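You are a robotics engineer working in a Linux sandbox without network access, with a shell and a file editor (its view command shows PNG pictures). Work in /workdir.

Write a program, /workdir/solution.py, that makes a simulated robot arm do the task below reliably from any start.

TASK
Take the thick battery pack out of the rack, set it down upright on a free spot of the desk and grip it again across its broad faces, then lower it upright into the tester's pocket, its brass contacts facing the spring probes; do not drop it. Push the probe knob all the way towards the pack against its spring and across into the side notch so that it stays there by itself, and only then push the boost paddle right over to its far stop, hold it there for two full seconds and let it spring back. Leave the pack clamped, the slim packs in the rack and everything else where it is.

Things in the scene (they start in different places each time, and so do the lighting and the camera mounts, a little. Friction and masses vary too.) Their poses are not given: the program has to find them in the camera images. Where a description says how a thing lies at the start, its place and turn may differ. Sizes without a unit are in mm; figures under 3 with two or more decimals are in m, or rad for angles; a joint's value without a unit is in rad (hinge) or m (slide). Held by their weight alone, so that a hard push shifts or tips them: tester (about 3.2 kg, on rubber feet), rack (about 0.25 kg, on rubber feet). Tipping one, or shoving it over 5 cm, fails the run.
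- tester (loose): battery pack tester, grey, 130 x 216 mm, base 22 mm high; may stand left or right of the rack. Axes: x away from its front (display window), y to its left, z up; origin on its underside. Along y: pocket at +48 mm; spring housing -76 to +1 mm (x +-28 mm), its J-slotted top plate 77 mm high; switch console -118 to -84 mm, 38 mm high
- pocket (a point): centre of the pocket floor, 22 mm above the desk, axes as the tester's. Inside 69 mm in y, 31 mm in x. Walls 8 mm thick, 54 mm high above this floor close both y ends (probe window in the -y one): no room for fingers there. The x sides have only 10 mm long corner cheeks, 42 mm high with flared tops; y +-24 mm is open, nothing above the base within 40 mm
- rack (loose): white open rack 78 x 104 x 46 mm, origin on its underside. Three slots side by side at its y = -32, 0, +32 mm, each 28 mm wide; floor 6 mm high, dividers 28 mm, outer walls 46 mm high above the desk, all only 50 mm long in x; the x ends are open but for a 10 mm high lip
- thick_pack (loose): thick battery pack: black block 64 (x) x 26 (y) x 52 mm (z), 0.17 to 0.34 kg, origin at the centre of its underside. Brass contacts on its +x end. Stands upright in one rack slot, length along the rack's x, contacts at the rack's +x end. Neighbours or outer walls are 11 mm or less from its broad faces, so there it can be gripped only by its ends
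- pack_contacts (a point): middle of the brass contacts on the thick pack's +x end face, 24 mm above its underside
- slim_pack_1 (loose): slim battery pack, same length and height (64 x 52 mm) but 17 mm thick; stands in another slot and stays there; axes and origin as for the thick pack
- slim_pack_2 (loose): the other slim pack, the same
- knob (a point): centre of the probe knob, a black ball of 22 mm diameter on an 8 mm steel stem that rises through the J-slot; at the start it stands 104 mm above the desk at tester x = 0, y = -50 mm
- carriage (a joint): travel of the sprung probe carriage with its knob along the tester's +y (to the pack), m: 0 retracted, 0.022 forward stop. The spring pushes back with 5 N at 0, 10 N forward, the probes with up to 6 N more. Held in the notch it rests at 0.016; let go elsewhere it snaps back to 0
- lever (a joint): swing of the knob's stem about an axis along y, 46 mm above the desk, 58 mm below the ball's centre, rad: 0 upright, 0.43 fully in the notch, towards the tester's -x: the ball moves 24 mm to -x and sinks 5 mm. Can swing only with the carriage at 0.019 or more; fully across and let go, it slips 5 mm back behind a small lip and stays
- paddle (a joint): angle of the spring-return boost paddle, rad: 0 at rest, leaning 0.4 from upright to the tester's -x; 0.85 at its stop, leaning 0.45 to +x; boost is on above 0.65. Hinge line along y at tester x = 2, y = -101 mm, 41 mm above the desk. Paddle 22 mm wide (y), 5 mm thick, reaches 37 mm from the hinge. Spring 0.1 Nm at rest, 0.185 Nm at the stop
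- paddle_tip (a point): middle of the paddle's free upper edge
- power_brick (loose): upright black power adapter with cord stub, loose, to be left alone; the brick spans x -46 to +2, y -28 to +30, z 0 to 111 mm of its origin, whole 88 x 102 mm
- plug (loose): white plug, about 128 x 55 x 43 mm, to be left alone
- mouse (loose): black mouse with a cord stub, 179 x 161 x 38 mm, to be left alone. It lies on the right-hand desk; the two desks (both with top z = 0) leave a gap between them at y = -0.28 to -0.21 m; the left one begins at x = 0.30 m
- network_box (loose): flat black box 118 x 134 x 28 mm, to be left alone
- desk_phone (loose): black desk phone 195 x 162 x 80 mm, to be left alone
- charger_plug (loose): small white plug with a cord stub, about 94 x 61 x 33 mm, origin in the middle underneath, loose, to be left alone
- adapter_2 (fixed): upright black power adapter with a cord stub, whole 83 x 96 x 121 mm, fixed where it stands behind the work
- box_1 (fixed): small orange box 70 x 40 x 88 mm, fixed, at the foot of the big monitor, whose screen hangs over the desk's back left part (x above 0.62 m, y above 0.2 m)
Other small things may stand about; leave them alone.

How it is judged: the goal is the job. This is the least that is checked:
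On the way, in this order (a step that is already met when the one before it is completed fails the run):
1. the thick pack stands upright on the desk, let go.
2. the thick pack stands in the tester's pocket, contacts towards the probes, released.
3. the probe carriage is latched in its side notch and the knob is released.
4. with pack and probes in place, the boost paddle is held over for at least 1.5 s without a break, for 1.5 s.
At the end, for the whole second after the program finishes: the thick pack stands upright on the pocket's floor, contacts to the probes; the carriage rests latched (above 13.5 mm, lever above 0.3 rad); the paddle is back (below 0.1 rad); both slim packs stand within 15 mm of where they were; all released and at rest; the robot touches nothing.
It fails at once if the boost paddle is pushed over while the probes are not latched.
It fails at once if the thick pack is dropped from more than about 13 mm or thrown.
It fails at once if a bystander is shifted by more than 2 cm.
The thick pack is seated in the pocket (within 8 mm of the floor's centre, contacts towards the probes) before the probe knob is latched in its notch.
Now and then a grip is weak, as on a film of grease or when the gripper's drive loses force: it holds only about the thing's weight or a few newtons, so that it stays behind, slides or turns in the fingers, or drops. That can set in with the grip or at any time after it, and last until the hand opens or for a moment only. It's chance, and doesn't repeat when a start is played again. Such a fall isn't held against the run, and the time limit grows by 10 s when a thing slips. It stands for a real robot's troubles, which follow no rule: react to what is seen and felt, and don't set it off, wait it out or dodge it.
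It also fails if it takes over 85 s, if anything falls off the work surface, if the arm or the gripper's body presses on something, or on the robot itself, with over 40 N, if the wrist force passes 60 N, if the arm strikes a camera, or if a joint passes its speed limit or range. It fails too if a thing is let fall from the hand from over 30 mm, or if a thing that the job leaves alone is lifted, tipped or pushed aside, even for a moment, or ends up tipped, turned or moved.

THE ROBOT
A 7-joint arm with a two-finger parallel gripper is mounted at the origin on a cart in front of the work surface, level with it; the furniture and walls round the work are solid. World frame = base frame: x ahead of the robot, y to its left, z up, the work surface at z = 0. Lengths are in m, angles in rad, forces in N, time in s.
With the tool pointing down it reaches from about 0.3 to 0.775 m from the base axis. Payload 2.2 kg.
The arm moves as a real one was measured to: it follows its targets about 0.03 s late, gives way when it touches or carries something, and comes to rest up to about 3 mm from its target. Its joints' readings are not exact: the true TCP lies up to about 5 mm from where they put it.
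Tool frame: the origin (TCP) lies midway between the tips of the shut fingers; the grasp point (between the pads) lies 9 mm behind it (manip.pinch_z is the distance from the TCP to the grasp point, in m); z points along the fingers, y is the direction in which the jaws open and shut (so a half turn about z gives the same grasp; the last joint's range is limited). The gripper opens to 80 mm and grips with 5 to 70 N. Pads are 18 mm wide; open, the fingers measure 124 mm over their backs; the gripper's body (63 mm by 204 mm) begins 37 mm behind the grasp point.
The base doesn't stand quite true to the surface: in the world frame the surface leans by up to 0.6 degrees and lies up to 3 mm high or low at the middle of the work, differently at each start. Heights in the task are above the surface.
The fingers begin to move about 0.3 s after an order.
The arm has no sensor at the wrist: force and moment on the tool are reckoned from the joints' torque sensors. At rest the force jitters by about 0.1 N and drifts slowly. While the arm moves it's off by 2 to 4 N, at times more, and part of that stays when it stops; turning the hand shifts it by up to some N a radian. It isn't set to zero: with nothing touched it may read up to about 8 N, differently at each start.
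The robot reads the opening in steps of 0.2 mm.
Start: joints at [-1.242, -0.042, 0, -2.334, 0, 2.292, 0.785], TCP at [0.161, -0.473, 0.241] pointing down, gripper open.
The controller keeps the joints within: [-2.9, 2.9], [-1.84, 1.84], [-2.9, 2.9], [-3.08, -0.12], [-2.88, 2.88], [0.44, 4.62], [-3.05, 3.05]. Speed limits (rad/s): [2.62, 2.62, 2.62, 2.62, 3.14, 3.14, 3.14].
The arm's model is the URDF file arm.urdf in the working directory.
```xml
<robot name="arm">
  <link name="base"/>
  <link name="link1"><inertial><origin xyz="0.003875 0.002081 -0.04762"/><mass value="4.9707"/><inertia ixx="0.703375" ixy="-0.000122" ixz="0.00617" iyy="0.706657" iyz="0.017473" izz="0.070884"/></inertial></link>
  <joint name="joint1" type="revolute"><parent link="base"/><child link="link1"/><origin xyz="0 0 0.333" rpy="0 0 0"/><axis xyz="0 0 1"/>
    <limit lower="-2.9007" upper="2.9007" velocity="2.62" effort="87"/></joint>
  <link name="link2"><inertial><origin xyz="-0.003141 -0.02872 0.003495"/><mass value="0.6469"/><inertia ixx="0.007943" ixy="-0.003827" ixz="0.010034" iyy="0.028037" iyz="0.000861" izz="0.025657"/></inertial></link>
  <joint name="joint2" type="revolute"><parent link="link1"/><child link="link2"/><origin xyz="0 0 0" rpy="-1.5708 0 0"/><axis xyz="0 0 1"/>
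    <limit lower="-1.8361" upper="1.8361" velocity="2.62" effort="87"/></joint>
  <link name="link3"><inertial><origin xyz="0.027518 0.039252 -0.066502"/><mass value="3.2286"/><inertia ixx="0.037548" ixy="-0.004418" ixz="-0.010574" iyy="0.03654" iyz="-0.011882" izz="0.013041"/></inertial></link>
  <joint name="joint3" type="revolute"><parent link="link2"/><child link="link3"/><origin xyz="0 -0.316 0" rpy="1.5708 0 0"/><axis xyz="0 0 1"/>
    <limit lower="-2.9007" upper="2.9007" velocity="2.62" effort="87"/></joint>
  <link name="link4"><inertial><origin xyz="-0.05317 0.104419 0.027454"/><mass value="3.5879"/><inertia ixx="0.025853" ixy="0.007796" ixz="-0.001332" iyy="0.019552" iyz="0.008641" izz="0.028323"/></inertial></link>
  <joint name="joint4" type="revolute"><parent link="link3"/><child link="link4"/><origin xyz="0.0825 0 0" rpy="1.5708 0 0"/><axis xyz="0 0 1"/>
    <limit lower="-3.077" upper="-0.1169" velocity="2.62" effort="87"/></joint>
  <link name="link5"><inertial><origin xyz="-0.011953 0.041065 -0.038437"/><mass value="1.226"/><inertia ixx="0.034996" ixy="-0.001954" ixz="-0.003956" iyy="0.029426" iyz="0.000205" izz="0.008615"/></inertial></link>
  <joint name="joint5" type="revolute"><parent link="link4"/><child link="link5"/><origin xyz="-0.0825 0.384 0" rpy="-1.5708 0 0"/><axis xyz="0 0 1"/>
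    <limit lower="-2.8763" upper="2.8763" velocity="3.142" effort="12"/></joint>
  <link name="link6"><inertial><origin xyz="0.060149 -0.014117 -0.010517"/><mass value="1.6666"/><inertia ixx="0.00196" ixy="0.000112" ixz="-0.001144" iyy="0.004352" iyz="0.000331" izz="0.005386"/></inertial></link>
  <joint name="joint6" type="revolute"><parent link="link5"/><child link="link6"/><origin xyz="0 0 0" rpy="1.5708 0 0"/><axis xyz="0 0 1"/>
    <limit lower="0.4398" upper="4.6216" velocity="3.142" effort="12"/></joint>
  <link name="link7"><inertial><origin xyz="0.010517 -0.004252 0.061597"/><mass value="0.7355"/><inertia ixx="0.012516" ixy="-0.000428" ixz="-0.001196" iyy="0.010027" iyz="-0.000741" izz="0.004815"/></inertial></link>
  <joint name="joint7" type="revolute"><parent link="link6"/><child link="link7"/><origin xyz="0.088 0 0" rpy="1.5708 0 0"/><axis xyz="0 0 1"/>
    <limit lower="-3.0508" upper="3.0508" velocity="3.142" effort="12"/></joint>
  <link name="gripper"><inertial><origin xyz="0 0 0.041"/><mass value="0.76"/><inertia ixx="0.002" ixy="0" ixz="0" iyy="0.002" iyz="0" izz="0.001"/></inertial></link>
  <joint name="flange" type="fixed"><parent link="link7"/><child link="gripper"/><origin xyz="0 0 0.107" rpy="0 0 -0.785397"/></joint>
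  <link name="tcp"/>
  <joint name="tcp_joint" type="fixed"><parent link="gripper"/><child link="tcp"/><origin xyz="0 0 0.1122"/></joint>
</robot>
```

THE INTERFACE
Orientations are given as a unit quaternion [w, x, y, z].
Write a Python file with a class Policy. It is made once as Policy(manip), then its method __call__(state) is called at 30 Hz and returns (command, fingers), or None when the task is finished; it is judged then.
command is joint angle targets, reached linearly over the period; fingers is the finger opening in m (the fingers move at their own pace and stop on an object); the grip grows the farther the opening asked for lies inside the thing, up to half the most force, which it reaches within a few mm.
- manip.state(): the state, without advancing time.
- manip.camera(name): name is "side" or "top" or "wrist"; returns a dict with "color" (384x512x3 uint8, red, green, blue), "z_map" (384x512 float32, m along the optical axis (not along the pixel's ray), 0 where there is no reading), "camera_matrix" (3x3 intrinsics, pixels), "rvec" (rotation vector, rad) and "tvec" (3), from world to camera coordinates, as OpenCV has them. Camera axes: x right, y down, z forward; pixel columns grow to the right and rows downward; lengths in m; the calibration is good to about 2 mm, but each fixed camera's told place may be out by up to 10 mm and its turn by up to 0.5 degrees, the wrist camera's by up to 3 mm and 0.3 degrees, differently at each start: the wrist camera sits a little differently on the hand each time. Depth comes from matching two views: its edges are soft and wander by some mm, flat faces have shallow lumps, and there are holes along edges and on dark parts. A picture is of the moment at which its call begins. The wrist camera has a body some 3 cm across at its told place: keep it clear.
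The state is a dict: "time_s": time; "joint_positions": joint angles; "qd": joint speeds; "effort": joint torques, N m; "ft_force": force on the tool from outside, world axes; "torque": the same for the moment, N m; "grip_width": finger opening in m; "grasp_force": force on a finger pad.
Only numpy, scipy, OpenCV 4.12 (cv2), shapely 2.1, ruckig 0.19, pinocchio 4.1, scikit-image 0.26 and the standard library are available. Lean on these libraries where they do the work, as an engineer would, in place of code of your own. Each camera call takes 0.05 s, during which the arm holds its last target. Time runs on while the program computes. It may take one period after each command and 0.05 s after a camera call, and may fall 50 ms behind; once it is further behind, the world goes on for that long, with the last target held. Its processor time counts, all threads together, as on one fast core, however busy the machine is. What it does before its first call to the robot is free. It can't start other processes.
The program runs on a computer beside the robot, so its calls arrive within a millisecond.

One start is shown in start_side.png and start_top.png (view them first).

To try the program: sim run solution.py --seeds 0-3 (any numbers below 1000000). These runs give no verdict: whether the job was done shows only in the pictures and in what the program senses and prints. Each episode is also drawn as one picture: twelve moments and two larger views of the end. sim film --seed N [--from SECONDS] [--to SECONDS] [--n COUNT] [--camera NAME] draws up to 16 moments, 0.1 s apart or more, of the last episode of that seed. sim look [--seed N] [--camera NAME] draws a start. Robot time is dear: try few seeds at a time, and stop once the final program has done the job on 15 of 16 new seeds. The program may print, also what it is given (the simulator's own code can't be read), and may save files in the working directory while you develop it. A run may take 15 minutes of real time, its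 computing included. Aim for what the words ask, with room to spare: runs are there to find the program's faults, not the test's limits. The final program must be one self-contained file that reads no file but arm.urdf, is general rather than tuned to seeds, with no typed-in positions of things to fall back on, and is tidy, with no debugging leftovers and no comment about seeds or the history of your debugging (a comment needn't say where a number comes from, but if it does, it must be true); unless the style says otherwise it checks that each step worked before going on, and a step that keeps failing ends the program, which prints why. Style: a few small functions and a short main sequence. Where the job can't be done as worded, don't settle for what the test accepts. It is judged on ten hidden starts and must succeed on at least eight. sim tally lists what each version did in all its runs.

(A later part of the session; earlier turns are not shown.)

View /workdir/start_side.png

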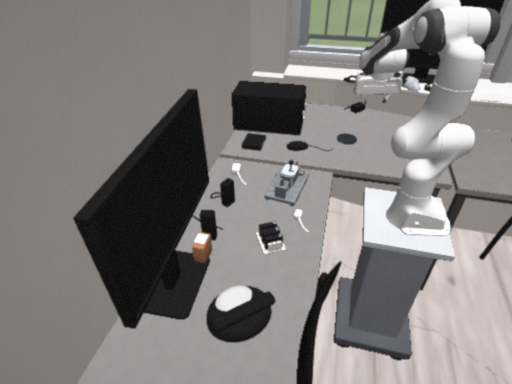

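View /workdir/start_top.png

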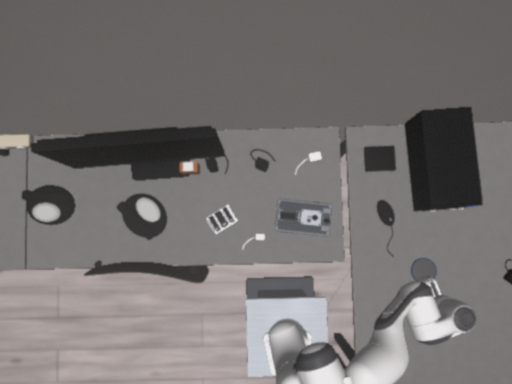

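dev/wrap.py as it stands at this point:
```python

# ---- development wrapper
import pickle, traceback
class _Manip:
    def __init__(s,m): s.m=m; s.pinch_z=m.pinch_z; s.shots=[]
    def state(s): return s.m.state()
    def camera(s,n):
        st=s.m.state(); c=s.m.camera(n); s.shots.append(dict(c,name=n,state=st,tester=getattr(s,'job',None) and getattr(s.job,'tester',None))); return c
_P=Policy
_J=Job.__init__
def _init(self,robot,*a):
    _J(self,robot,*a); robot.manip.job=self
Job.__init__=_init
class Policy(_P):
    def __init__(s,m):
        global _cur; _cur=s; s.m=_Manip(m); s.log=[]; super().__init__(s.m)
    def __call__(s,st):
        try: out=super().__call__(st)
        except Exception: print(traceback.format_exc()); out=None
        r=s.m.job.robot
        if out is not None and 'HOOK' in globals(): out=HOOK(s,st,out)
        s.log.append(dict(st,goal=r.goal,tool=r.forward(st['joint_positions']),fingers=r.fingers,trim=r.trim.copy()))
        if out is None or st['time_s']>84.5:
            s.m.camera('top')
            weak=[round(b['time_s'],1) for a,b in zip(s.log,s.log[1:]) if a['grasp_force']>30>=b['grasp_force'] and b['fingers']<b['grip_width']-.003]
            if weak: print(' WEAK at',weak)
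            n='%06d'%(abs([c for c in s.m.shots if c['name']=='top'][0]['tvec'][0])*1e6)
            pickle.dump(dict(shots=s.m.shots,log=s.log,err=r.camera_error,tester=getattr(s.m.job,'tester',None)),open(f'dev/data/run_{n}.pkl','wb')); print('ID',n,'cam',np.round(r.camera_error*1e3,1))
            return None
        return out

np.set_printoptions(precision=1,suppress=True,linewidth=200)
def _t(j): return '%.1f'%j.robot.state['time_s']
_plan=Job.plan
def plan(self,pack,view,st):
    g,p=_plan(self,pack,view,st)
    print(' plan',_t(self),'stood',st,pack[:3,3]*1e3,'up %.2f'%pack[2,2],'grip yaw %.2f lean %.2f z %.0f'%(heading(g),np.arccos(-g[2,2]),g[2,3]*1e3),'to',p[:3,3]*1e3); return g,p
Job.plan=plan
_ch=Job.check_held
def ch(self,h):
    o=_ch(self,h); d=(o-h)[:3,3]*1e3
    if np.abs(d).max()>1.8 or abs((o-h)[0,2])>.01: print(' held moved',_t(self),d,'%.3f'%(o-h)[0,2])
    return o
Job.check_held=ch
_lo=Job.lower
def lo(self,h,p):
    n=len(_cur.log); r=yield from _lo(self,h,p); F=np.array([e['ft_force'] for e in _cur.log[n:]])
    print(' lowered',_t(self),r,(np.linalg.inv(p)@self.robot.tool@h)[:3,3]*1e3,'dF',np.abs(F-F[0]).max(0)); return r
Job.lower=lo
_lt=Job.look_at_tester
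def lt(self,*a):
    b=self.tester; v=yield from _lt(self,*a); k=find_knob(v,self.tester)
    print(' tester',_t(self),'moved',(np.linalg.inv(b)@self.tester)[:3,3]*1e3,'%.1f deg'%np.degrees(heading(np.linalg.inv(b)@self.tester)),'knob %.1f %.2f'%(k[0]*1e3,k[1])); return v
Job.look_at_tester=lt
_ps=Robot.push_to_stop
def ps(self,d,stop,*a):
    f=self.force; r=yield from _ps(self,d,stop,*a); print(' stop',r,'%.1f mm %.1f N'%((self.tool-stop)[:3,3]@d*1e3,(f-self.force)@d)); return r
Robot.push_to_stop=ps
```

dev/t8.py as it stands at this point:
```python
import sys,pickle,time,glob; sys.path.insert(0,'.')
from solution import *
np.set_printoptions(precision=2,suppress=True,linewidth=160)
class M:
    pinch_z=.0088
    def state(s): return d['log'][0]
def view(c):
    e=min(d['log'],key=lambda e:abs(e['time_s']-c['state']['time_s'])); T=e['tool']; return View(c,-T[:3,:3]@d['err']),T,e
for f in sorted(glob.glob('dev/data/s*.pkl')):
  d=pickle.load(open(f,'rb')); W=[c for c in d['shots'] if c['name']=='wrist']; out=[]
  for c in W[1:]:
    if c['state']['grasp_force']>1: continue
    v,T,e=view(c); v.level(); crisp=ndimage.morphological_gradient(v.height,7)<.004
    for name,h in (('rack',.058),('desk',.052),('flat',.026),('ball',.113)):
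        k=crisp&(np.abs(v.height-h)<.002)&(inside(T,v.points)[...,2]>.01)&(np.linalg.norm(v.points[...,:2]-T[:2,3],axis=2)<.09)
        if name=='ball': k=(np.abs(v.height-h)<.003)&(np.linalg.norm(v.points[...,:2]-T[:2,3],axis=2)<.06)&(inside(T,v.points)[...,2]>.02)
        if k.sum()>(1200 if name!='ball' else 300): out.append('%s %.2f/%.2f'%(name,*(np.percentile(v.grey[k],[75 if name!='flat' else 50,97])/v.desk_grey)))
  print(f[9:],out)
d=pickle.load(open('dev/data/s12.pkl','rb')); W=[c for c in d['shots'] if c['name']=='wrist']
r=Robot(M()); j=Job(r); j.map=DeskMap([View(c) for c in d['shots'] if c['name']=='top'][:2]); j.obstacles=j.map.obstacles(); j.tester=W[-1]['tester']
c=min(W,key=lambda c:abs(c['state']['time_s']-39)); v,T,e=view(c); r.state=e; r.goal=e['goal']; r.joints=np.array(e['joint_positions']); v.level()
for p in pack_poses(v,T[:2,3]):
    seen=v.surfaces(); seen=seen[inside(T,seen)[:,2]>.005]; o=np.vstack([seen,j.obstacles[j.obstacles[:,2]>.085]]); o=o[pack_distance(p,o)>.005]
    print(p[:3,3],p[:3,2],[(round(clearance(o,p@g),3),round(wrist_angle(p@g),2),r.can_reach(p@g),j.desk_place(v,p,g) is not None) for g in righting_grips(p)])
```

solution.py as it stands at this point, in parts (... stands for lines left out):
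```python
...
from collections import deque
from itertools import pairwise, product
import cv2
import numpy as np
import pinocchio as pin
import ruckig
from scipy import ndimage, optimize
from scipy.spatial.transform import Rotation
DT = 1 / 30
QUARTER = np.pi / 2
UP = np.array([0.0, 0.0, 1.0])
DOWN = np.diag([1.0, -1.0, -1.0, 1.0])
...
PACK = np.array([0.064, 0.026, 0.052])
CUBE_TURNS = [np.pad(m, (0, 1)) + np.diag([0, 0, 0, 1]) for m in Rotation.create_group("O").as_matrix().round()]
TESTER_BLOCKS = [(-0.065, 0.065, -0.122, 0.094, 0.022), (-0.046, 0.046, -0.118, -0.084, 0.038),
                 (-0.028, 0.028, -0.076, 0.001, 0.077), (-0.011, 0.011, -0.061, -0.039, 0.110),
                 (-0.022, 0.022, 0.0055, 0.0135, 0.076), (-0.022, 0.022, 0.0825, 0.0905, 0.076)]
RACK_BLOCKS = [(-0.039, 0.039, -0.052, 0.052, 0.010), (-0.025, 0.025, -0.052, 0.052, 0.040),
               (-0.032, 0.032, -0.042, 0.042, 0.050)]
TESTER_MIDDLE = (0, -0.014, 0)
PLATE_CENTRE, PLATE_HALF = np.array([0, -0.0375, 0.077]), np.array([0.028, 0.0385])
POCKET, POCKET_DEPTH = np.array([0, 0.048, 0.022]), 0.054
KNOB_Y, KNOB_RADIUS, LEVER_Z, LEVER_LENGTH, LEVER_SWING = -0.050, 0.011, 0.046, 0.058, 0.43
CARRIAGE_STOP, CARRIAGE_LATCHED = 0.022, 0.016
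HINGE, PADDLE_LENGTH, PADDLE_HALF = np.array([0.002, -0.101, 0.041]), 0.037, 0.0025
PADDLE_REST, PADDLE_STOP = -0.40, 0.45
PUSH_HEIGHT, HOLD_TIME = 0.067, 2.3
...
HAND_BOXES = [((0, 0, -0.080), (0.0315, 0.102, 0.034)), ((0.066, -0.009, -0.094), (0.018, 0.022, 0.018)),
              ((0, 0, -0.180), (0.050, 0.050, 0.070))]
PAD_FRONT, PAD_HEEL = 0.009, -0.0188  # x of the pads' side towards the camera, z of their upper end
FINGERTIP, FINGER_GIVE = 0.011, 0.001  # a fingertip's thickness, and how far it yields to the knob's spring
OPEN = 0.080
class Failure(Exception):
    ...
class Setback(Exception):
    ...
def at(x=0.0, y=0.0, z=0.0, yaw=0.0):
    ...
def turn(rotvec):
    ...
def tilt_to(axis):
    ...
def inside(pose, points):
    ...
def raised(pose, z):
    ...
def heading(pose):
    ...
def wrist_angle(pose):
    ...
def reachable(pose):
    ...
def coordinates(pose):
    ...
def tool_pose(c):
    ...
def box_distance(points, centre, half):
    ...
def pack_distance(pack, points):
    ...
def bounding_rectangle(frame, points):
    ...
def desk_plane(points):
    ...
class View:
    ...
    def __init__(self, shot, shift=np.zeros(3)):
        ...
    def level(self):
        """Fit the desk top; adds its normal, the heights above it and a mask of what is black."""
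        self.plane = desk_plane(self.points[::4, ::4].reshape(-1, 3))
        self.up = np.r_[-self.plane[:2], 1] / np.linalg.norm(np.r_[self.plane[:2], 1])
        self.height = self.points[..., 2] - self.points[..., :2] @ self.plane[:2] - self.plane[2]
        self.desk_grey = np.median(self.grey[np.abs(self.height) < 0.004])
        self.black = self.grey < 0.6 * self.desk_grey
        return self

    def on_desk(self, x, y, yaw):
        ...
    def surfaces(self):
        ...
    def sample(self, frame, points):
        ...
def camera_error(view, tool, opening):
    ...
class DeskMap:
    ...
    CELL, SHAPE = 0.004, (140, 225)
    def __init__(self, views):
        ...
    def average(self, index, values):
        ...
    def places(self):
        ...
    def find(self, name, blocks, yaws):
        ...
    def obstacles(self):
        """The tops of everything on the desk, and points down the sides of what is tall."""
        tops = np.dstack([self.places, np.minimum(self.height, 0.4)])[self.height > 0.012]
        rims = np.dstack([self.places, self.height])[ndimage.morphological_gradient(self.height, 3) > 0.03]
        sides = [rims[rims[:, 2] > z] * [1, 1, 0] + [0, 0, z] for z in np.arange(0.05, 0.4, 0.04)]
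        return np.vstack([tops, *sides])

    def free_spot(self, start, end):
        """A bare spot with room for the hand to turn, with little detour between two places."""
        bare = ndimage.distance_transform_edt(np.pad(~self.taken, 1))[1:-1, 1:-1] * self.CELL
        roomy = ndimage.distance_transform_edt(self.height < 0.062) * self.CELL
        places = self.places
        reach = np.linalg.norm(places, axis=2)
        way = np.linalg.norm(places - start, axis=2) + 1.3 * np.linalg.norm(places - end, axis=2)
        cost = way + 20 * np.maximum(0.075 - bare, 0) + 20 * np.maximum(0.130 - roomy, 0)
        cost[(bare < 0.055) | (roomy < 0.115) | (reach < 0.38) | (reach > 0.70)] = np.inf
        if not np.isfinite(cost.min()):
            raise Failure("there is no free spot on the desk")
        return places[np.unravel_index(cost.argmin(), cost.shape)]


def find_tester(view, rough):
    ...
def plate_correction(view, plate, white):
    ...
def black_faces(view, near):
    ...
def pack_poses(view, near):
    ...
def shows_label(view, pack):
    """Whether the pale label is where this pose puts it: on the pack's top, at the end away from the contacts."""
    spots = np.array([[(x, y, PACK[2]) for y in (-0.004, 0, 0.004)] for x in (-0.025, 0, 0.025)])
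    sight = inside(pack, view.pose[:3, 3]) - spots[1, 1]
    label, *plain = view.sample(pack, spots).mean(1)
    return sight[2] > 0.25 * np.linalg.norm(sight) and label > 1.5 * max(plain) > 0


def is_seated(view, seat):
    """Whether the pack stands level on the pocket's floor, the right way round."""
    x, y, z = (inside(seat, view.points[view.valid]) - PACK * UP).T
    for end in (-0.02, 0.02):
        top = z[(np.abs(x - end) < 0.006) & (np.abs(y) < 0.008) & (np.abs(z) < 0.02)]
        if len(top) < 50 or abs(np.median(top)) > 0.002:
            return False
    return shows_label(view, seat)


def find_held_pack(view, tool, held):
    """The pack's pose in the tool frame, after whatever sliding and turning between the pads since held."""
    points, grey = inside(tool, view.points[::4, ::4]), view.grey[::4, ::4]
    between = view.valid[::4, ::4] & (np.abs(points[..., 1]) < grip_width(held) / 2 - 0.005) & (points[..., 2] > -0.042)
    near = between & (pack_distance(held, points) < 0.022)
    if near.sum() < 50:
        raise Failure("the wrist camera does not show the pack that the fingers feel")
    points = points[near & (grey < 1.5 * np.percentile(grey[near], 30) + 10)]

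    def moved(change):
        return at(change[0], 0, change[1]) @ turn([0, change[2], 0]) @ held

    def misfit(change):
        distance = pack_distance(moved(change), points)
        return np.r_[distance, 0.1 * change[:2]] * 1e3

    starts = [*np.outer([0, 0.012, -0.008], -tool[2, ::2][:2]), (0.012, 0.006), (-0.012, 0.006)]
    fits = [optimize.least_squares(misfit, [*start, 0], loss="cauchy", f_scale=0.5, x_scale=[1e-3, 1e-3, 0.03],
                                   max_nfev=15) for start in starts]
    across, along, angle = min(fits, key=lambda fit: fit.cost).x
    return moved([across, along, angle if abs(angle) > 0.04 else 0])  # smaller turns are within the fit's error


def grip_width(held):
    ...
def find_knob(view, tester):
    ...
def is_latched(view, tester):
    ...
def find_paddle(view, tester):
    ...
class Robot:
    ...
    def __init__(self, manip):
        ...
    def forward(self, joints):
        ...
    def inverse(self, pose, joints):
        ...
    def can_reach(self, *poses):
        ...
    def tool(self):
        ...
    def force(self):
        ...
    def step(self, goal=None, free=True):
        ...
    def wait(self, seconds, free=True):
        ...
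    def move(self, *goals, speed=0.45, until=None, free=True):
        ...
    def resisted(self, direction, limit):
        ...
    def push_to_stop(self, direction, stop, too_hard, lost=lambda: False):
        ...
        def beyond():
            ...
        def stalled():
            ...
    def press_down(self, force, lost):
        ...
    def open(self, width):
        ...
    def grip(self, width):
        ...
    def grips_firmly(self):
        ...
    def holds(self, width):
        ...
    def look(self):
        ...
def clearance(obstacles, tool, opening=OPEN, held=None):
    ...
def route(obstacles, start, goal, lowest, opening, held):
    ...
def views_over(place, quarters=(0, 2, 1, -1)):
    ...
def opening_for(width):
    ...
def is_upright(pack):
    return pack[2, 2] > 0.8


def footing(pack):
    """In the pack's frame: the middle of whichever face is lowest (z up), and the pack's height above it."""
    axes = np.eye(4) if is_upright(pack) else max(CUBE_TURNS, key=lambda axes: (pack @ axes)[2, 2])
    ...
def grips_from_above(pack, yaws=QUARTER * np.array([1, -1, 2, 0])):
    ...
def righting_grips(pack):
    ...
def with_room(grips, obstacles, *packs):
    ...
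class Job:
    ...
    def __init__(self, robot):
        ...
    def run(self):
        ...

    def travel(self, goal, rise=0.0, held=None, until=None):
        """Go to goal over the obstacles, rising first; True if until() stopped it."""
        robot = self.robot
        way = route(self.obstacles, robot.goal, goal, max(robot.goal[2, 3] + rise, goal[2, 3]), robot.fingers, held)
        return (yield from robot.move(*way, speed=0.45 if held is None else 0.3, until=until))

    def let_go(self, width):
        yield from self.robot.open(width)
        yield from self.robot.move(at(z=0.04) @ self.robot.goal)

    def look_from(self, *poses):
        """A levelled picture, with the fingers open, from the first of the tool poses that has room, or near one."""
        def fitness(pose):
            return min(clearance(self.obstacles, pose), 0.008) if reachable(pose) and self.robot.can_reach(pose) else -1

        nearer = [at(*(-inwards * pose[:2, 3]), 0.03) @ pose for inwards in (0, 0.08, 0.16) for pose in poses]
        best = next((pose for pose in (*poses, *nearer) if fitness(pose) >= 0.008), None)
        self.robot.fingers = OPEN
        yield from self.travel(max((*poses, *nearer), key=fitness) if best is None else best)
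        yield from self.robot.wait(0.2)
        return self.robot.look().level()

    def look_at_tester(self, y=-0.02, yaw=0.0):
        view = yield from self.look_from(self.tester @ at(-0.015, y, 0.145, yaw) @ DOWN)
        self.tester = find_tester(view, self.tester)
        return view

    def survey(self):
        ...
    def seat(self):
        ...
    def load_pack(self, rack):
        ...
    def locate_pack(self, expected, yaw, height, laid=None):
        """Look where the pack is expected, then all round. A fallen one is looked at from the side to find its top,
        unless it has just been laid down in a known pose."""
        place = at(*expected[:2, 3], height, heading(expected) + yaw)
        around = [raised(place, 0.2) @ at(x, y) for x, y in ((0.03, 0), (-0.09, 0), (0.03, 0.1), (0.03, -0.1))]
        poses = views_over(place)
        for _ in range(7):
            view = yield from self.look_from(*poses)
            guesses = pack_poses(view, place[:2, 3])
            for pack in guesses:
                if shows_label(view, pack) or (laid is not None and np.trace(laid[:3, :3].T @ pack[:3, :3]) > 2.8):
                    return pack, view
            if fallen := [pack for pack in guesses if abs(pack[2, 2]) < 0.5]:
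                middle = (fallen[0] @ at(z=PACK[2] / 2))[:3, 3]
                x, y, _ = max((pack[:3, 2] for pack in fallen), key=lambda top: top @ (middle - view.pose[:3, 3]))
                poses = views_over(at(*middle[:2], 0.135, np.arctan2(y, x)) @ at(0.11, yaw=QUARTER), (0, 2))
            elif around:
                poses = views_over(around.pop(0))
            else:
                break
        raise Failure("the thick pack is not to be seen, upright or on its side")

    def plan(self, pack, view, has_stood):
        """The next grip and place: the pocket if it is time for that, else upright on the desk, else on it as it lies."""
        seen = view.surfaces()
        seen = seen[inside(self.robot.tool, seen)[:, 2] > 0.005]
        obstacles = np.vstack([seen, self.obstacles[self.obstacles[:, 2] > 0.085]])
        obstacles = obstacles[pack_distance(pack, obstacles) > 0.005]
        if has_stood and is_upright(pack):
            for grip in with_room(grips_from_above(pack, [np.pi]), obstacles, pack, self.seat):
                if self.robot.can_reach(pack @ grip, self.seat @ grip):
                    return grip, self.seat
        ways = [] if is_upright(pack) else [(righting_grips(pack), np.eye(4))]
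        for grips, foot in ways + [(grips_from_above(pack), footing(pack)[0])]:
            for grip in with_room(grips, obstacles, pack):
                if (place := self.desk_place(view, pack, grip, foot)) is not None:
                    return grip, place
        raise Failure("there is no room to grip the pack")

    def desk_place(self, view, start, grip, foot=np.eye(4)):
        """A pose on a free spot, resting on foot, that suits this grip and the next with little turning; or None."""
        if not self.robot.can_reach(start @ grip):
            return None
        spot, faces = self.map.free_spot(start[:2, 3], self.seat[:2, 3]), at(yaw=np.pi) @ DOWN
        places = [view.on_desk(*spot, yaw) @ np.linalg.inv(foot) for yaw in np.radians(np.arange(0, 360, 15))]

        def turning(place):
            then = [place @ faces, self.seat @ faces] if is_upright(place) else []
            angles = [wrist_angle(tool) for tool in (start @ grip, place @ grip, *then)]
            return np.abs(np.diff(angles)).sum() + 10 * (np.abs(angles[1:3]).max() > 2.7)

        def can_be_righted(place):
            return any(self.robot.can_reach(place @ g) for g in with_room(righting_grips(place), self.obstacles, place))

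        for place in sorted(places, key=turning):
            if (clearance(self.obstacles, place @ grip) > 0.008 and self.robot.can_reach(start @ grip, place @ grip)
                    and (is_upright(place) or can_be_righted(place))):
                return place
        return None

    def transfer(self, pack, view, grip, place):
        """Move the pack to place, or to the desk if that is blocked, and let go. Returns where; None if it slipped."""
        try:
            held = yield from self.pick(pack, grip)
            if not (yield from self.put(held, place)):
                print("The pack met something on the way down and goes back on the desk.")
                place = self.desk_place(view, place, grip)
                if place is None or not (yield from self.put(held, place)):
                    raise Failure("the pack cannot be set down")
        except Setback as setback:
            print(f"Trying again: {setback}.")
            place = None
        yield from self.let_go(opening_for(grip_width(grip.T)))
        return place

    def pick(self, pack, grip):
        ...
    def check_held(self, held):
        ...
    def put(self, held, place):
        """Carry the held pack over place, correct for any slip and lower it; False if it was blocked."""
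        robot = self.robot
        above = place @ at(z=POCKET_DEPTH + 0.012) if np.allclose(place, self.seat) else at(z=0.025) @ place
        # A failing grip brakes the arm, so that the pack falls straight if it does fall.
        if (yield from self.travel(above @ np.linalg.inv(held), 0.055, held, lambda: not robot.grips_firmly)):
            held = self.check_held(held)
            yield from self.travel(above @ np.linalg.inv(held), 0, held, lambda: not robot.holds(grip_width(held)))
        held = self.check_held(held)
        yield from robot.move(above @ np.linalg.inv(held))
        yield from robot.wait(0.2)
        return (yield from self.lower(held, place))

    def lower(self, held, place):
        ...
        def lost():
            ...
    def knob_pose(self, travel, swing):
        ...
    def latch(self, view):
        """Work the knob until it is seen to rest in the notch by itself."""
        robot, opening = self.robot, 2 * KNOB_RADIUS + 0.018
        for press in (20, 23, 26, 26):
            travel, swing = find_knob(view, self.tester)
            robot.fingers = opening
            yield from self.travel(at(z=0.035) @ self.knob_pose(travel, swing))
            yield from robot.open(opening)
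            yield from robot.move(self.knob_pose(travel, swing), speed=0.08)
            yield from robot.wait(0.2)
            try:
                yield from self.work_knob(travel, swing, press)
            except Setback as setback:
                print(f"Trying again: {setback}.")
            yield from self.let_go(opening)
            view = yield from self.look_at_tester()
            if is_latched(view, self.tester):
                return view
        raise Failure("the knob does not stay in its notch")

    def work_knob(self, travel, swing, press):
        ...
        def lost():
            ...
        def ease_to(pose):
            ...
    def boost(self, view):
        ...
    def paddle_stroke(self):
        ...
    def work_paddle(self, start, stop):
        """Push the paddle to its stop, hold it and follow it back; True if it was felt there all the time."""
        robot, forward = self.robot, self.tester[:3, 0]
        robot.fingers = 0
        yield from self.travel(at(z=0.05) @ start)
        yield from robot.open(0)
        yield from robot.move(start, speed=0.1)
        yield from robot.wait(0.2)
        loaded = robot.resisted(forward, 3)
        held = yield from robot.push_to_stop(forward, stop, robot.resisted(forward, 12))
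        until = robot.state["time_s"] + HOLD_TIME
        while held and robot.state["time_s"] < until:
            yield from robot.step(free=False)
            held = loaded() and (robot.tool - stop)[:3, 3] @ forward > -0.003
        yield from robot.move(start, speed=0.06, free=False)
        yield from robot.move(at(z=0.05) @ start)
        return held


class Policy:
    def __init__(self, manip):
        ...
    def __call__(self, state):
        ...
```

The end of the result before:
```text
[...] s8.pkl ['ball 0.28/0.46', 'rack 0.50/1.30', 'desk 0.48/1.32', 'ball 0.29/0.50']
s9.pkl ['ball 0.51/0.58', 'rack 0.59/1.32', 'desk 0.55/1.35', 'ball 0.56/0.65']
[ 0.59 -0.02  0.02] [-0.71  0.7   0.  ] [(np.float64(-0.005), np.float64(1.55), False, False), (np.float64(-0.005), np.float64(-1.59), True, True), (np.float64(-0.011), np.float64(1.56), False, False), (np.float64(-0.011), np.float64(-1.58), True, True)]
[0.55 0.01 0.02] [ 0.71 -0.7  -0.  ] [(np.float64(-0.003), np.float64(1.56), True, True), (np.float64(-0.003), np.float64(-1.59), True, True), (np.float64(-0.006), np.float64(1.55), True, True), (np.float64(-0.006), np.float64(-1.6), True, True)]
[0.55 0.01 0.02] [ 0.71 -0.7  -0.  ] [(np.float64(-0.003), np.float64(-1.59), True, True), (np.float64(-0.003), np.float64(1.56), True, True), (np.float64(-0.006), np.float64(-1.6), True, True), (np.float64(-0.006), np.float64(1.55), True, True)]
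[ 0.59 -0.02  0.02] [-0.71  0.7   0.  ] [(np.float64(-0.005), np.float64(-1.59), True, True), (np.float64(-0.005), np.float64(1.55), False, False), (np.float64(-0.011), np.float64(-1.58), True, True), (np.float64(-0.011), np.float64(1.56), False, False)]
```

```bash
cd /workdir; python - <<'E'
s=open('solution.py').read()
def rep(a,b,n=1):
    global s
    assert s.count(a)==n,(s.count(a),a)
    s=s.replace(a,b)
def between(a,b,new):
    global s
    i=s.index(a); j=s.index(b,i); s=s[:i]+new+s[j:]
rep('''        self.desk_grey = np.median(self.grey[np.abs(self.height) < 0.004])
        self.black = self.grey < 0.6 * self.desk_grey
''','''        self.black = self.grey < 0.8 * np.median(self.grey[np.abs(self.height) < 0.004])
''')
rep('1.5 * np.percentile(grey[near], 30) + 10','1.5 * np.percentile(grey[near], 75) + 10')
rep('raise Failure("the wrist camera does not show the pack that the fingers feel")','raise Setback("the pack is not to be seen between the fingers")')
rep('''def is_seated(view''','''def shows_underside(view, pack):
    """Whether the face that this pose makes the underside is in view and plain all over."""
    spots = np.array([[(x, y, 0) for y in (-0.005, 0, 0.005)] for x in (-0.027, -0.022, 0, 0.022, 0.027)])
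    sight, greys = inside(pack, view.pose[:3, 3]), view.sample(pack, spots)
    return -sight[2] > 0.35 * np.linalg.norm(sight) and 0 < greys.min() and greys.max() < 1.4 * np.median(greys) + 5


def pick_pose(view, poses, laid):
    """Which of the poses the pack has: told by its label, by how it was laid down, or by its plain underside."""
    for test in (lambda pose: shows_label(view, pose),
                 lambda pose: laid is not None and np.trace(laid[:3, :3].T @ pose[:3, :3]) > 2.8,
                 lambda pose: is_fallen(pose) and shows_underside(view, pose)):
        for pose in filter(test, poses):
            return pose
    return None


def is_seated(view''')
rep('''    return pack[2, 2] > 0.8
''','''    return pack[2, 2] > 0.8


def is_fallen(pack):
    return abs(pack[2, 2]) < 0.6
''')
rep('''            for pack in guesses:
                if shows_label(view, pack) or (laid is not None and np.trace(laid[:3, :3].T @ pack[:3, :3]) > 2.8):
                    return pack, view
            if fallen := [pack for pack in guesses if abs(pack[2, 2]) < 0.5]:
''','''            if (pack := pick_pose(view, guesses, laid)) is not None:
                return pack, view
            if fallen := list(filter(is_fallen, guesses)):
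''')
rep('''        """Look where the pack is expected, then all round. A fallen one is looked at from the side to find its top,
        unless it has just been laid down in a known pose."""''','''        """Look where the pack is expected, then all round; at a fallen one from the side, to tell top from bottom."""''')
rep('''        obstacles = np.vstack([seen, self.obstacles[self.obstacles[:, 2] > 0.085]])
''','''        mapped = self.obstacles[(self.obstacles[:, 2] > 0.085) | (pack_distance(pack, self.obstacles) > 0.055)]
        obstacles = np.vstack([seen, mapped])
''')
rep('''        spot, faces = self.map.free_spot(start[:2, 3], self.seat[:2, 3]), at(yaw=np.pi) @ DOWN
''','''        spot = self.map.free_spot(start[:2, 3], self.seat[:2, 3], 0.075 if is_upright(foot) else 0.11)
        faces = at(yaw=np.pi) @ DOWN
''')
rep('''            return any(self.robot.can_reach(place @ g) for g in with_room(righting_grips(place), self.obstacles, place))''','''            return any(clearance(self.obstacles, tool) > 0.015 and abs(wrist_angle(tool)) < 2.4
                       and self.robot.can_reach(tool) for tool in place @ np.array(righting_grips(place)))''')
rep('''    def free_spot(self, start, end):
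        """A bare spot with room for the hand to turn, with little detour between two places."""''','''    def free_spot(self, start, end, radius):
        """A spot, bare out to radius if can be, with room for the hand to turn and little detour from start to end."""''')
rep('np.maximum(0.075 - bare, 0)','np.maximum(radius - bare, 0)')
between("    def let_go","    def look_from",'')
rep('''        yield from self.let_go(opening_for(grip_width(grip.T)))''','''        yield from self.robot.open(opening_for(grip_width(grip.T)))''')
rep('''            yield from self.let_go(opening)''','''            yield from robot.open(opening)''')
rep('''        yield from robot.move(at(z=0.05) @ start)
''','')
between("    def look_from","    def look_at_tester",'''    def look_from(self, *poses):
        """A levelled picture from the first of the tool poses that has room, or else from higher up and nearer the base."""
        robot = self.robot
        nearer = [at(*(-inwards * pose[:2, 3]), 0.03) @ pose for inwards in (0, 0.08, 0.16, 0.3) for pose in poses]
        for pose in (*poses, *nearer):
            if reachable(pose) and clearance(self.obstacles, pose) > 0.005 and robot.can_reach(pose):
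                robot.fingers = OPEN
                yield from self.travel(pose, 0.05 * (robot.goal[2, 3] < 0.1))
                yield from robot.wait(0.2)
                return robot.look().level()
        raise Failure("there is no room for the hand to take a picture")

''')
rep('''not robot.grips_firmly)):
            held = self.check_held(held)''','''not robot.grips_firmly)):
            yield from robot.wait(0.15)
            held = self.check_held(held)''')
open('solution.py','w').write(s)
E
sed -i 's/>84.5/>(94.5 if any(a["grasp_force"]>30>=b["grasp_force"] and b["fingers"]<b["grip_width"]-.003 for a,b in zip(s.log[-1:] and s.log,s.log[1:])) and "HOOK" not in globals() else 84.5)/; s/if out is None or st\[.time_s.\]>(/if out is None or st["time_s"]>84.5 and st["time_s"]>(/' dev/wrap.py; grep -n "out is None" dev/wrap.py
cat > dev/t9.py <<'E'
import sys,pickle,time,glob; sys.path.insert(0,'.')
from solution import *
np.set_printoptions(precision=1,suppress=True,linewidth=200)
def view(c):
    e=min(d['log'],key=lambda e:abs(e['time_s']-c['state']['time_s'])); T=e['tool']; return View(c,-T[:3,:3]@d['err']),T,e
for f in sorted(glob.glob('dev/data/s*.pkl')):
  d=pickle.load(open(f,'rb')); W=[c for c in d['shots'] if c['name']=='wrist']; out=[]
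  for c in W[2:]:
    if c['state']['grasp_force']>1: continue
    v,T,e=view(c); v.level(); F=[z*1e3 for _,z in black_faces(v,T[:2,3]) if z[0]>.045 and z[1]>.02]; p=pick_pose(v,pack_poses(v,T[:2,3]),None)
    out.append('%.0f:%s%s'%(e['time_s'],''.join(map(str,F)),'-' if p is None else 'U' if is_upright(p) else 'L'+str(p[:2,2])))
  print(f[9:],*out)
E
OMP_NUM_THREADS=1 python dev/t9.py
```

```text
23:        if out is None or st["time_s"]>84.5 and st["time_s"]>(94.5 if any(a["grasp_force"]>30>=b["grasp_force"] and b["fingers"]<b["grip_width"]-.003 for a,b in zip(s.log[-1:] and s.log,s.log[1:])) and "HOOK" not in globals() else 84.5):
s0.pkl 6:[62.6 25. ]U 20:[63.1 24.9]U 33:[62.9 24.8][80.6 22.2]U 47:[61.5 25.3][76.5 38.5]U 58:[60.4 25.1]U
s1.pkl 6:[62.5 25.5]U 17:[63.3 25. ]U 28:[67.2 30.4]- 37:[65.3 29.1]U
s10.pkl 6:[63.1 25.4]U 13:[62.9 26.1]U 23:[62.8 24.9]U 34:[64.  25.3]U 43:[65.4 28.7]U 54:[89.7 43.4][168.3  38.8]-
s11.pkl 6:[62. 26.]U 16:[63.3 24.8][63.8 21.3][149.1  53.4]U 26:[64.1 25.3]U 36:[101.8  44.4][65.9 29.6][94.  27.2]U 46:-
s12.pkl 6:[62.4 25. ]U 16:[62.7 24.9]U 21:[146.7 115.9][51.6 25.1]- 24:[145.1  30. ][64.2 51.8]L[-0.4  0.9] 39:[62.4 50.6]- 47:[62.8 50.9]- 49:[63.2 52.5]L[ 0.7 -0.7] 50:[63.3 51.6]L[ 0.7 -0.7] 63:[63.2 25.2]U 75:[200.7  45. ][63.6 25.2][92.5 26. ]U
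s13.pkl 6:[62.7 25.7]U 16:[62.9 24.8]U 21:[132.3  36.6][50.9 24.7]L[0.8 0.6] 24:[109.9  32.6][64.2 51.5]- 27:[62.5 51.4]- 29:[62.8 52. ]L[ 0.6 -0.8] 40:[75.2 60. ][63.1 51.1][52.2 25.7]- 55:[63.  24.9][70.1 31.5][82.  77.4]U 67:[193.2  44.9][63.6 25.6]U 76:[158.2  32.7][65.  28.8]U
s14.pkl 7:[62.4 26.2][60.  27.8]U 11:[62.4 25.4]U
s26.pkl 6:[62.6 25.4]U 16:[63.1 25.1]U 27:[201.4  45.1][64.1 25.6]U 37:[65.  29.5]U
s3.pkl 6:[62.4 25.2]U 17:[63.1 24.7]U 29:[200.7  45.2][63.6 25.7][96. 27.]U 38:[65.2 29.2]U
s4.pkl 5:[62.8 25.1]U 16:[63.1 25. ][54.9 20.4]U 29:[62.3 25.1][107.6  48.4]U 39:[64.  25.6]U 49:[201.2  45.4][65.3 29.7]U 59:[52.2 25.9]-
s5.pkl 6:[62.2 25.6]U 17:[63.6 25.2]U 22:[86.8 58.7][64.2 25.4]U 25:[139.5  28.8][63.5 52.4]L[1.  0.2] 27:[99.5 41. ][62.1 50.7][47.7 32.3]- 29:[195.3 114.8][63.6 51.1]- 31:[106.7  42.6][62.1 51. ][48.7 32.3]- 33:[62.1 24.8][63.2 51.2][47.1 31.6]- 34:[105.6  45.3][62.  51.1][47.8 32.3]- 36:[109.7  74.3][129.9  37.6][63.6 39.3]-
s6.pkl 6:[62.9 25.1]U 16:[63.2 25.1][53.2 37.1]U 27:[64.2 25.4][68.4 26.2]U 36:[65.2 29.4]U 47:[129.8  35.5][54.9 21.2]-
s7.pkl 6:[62.6 25.7]U 17:[63.1 24.7]U 29:[197.8  45.6][63.7 25.4][48.6 20.6]U 38:[201.2  45.1][65.1 28.8]U 48:-
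s8.pkl 6:[62.7 25.2]U 17:[62.8 25.2]U 27:[64.3 25.5]U 37:[202.1  36.1][65.4 29.2][66.1 27.9]U 47:-
s9.pkl 6:[62.9 25.2]U 18:[62.8 25.2]U 29:[201.9  44.8][67.2 30.3][83.3 26.8]- 39:[65.  28.9]U 50:[167.1  42.5][164.4  38.5]-
```

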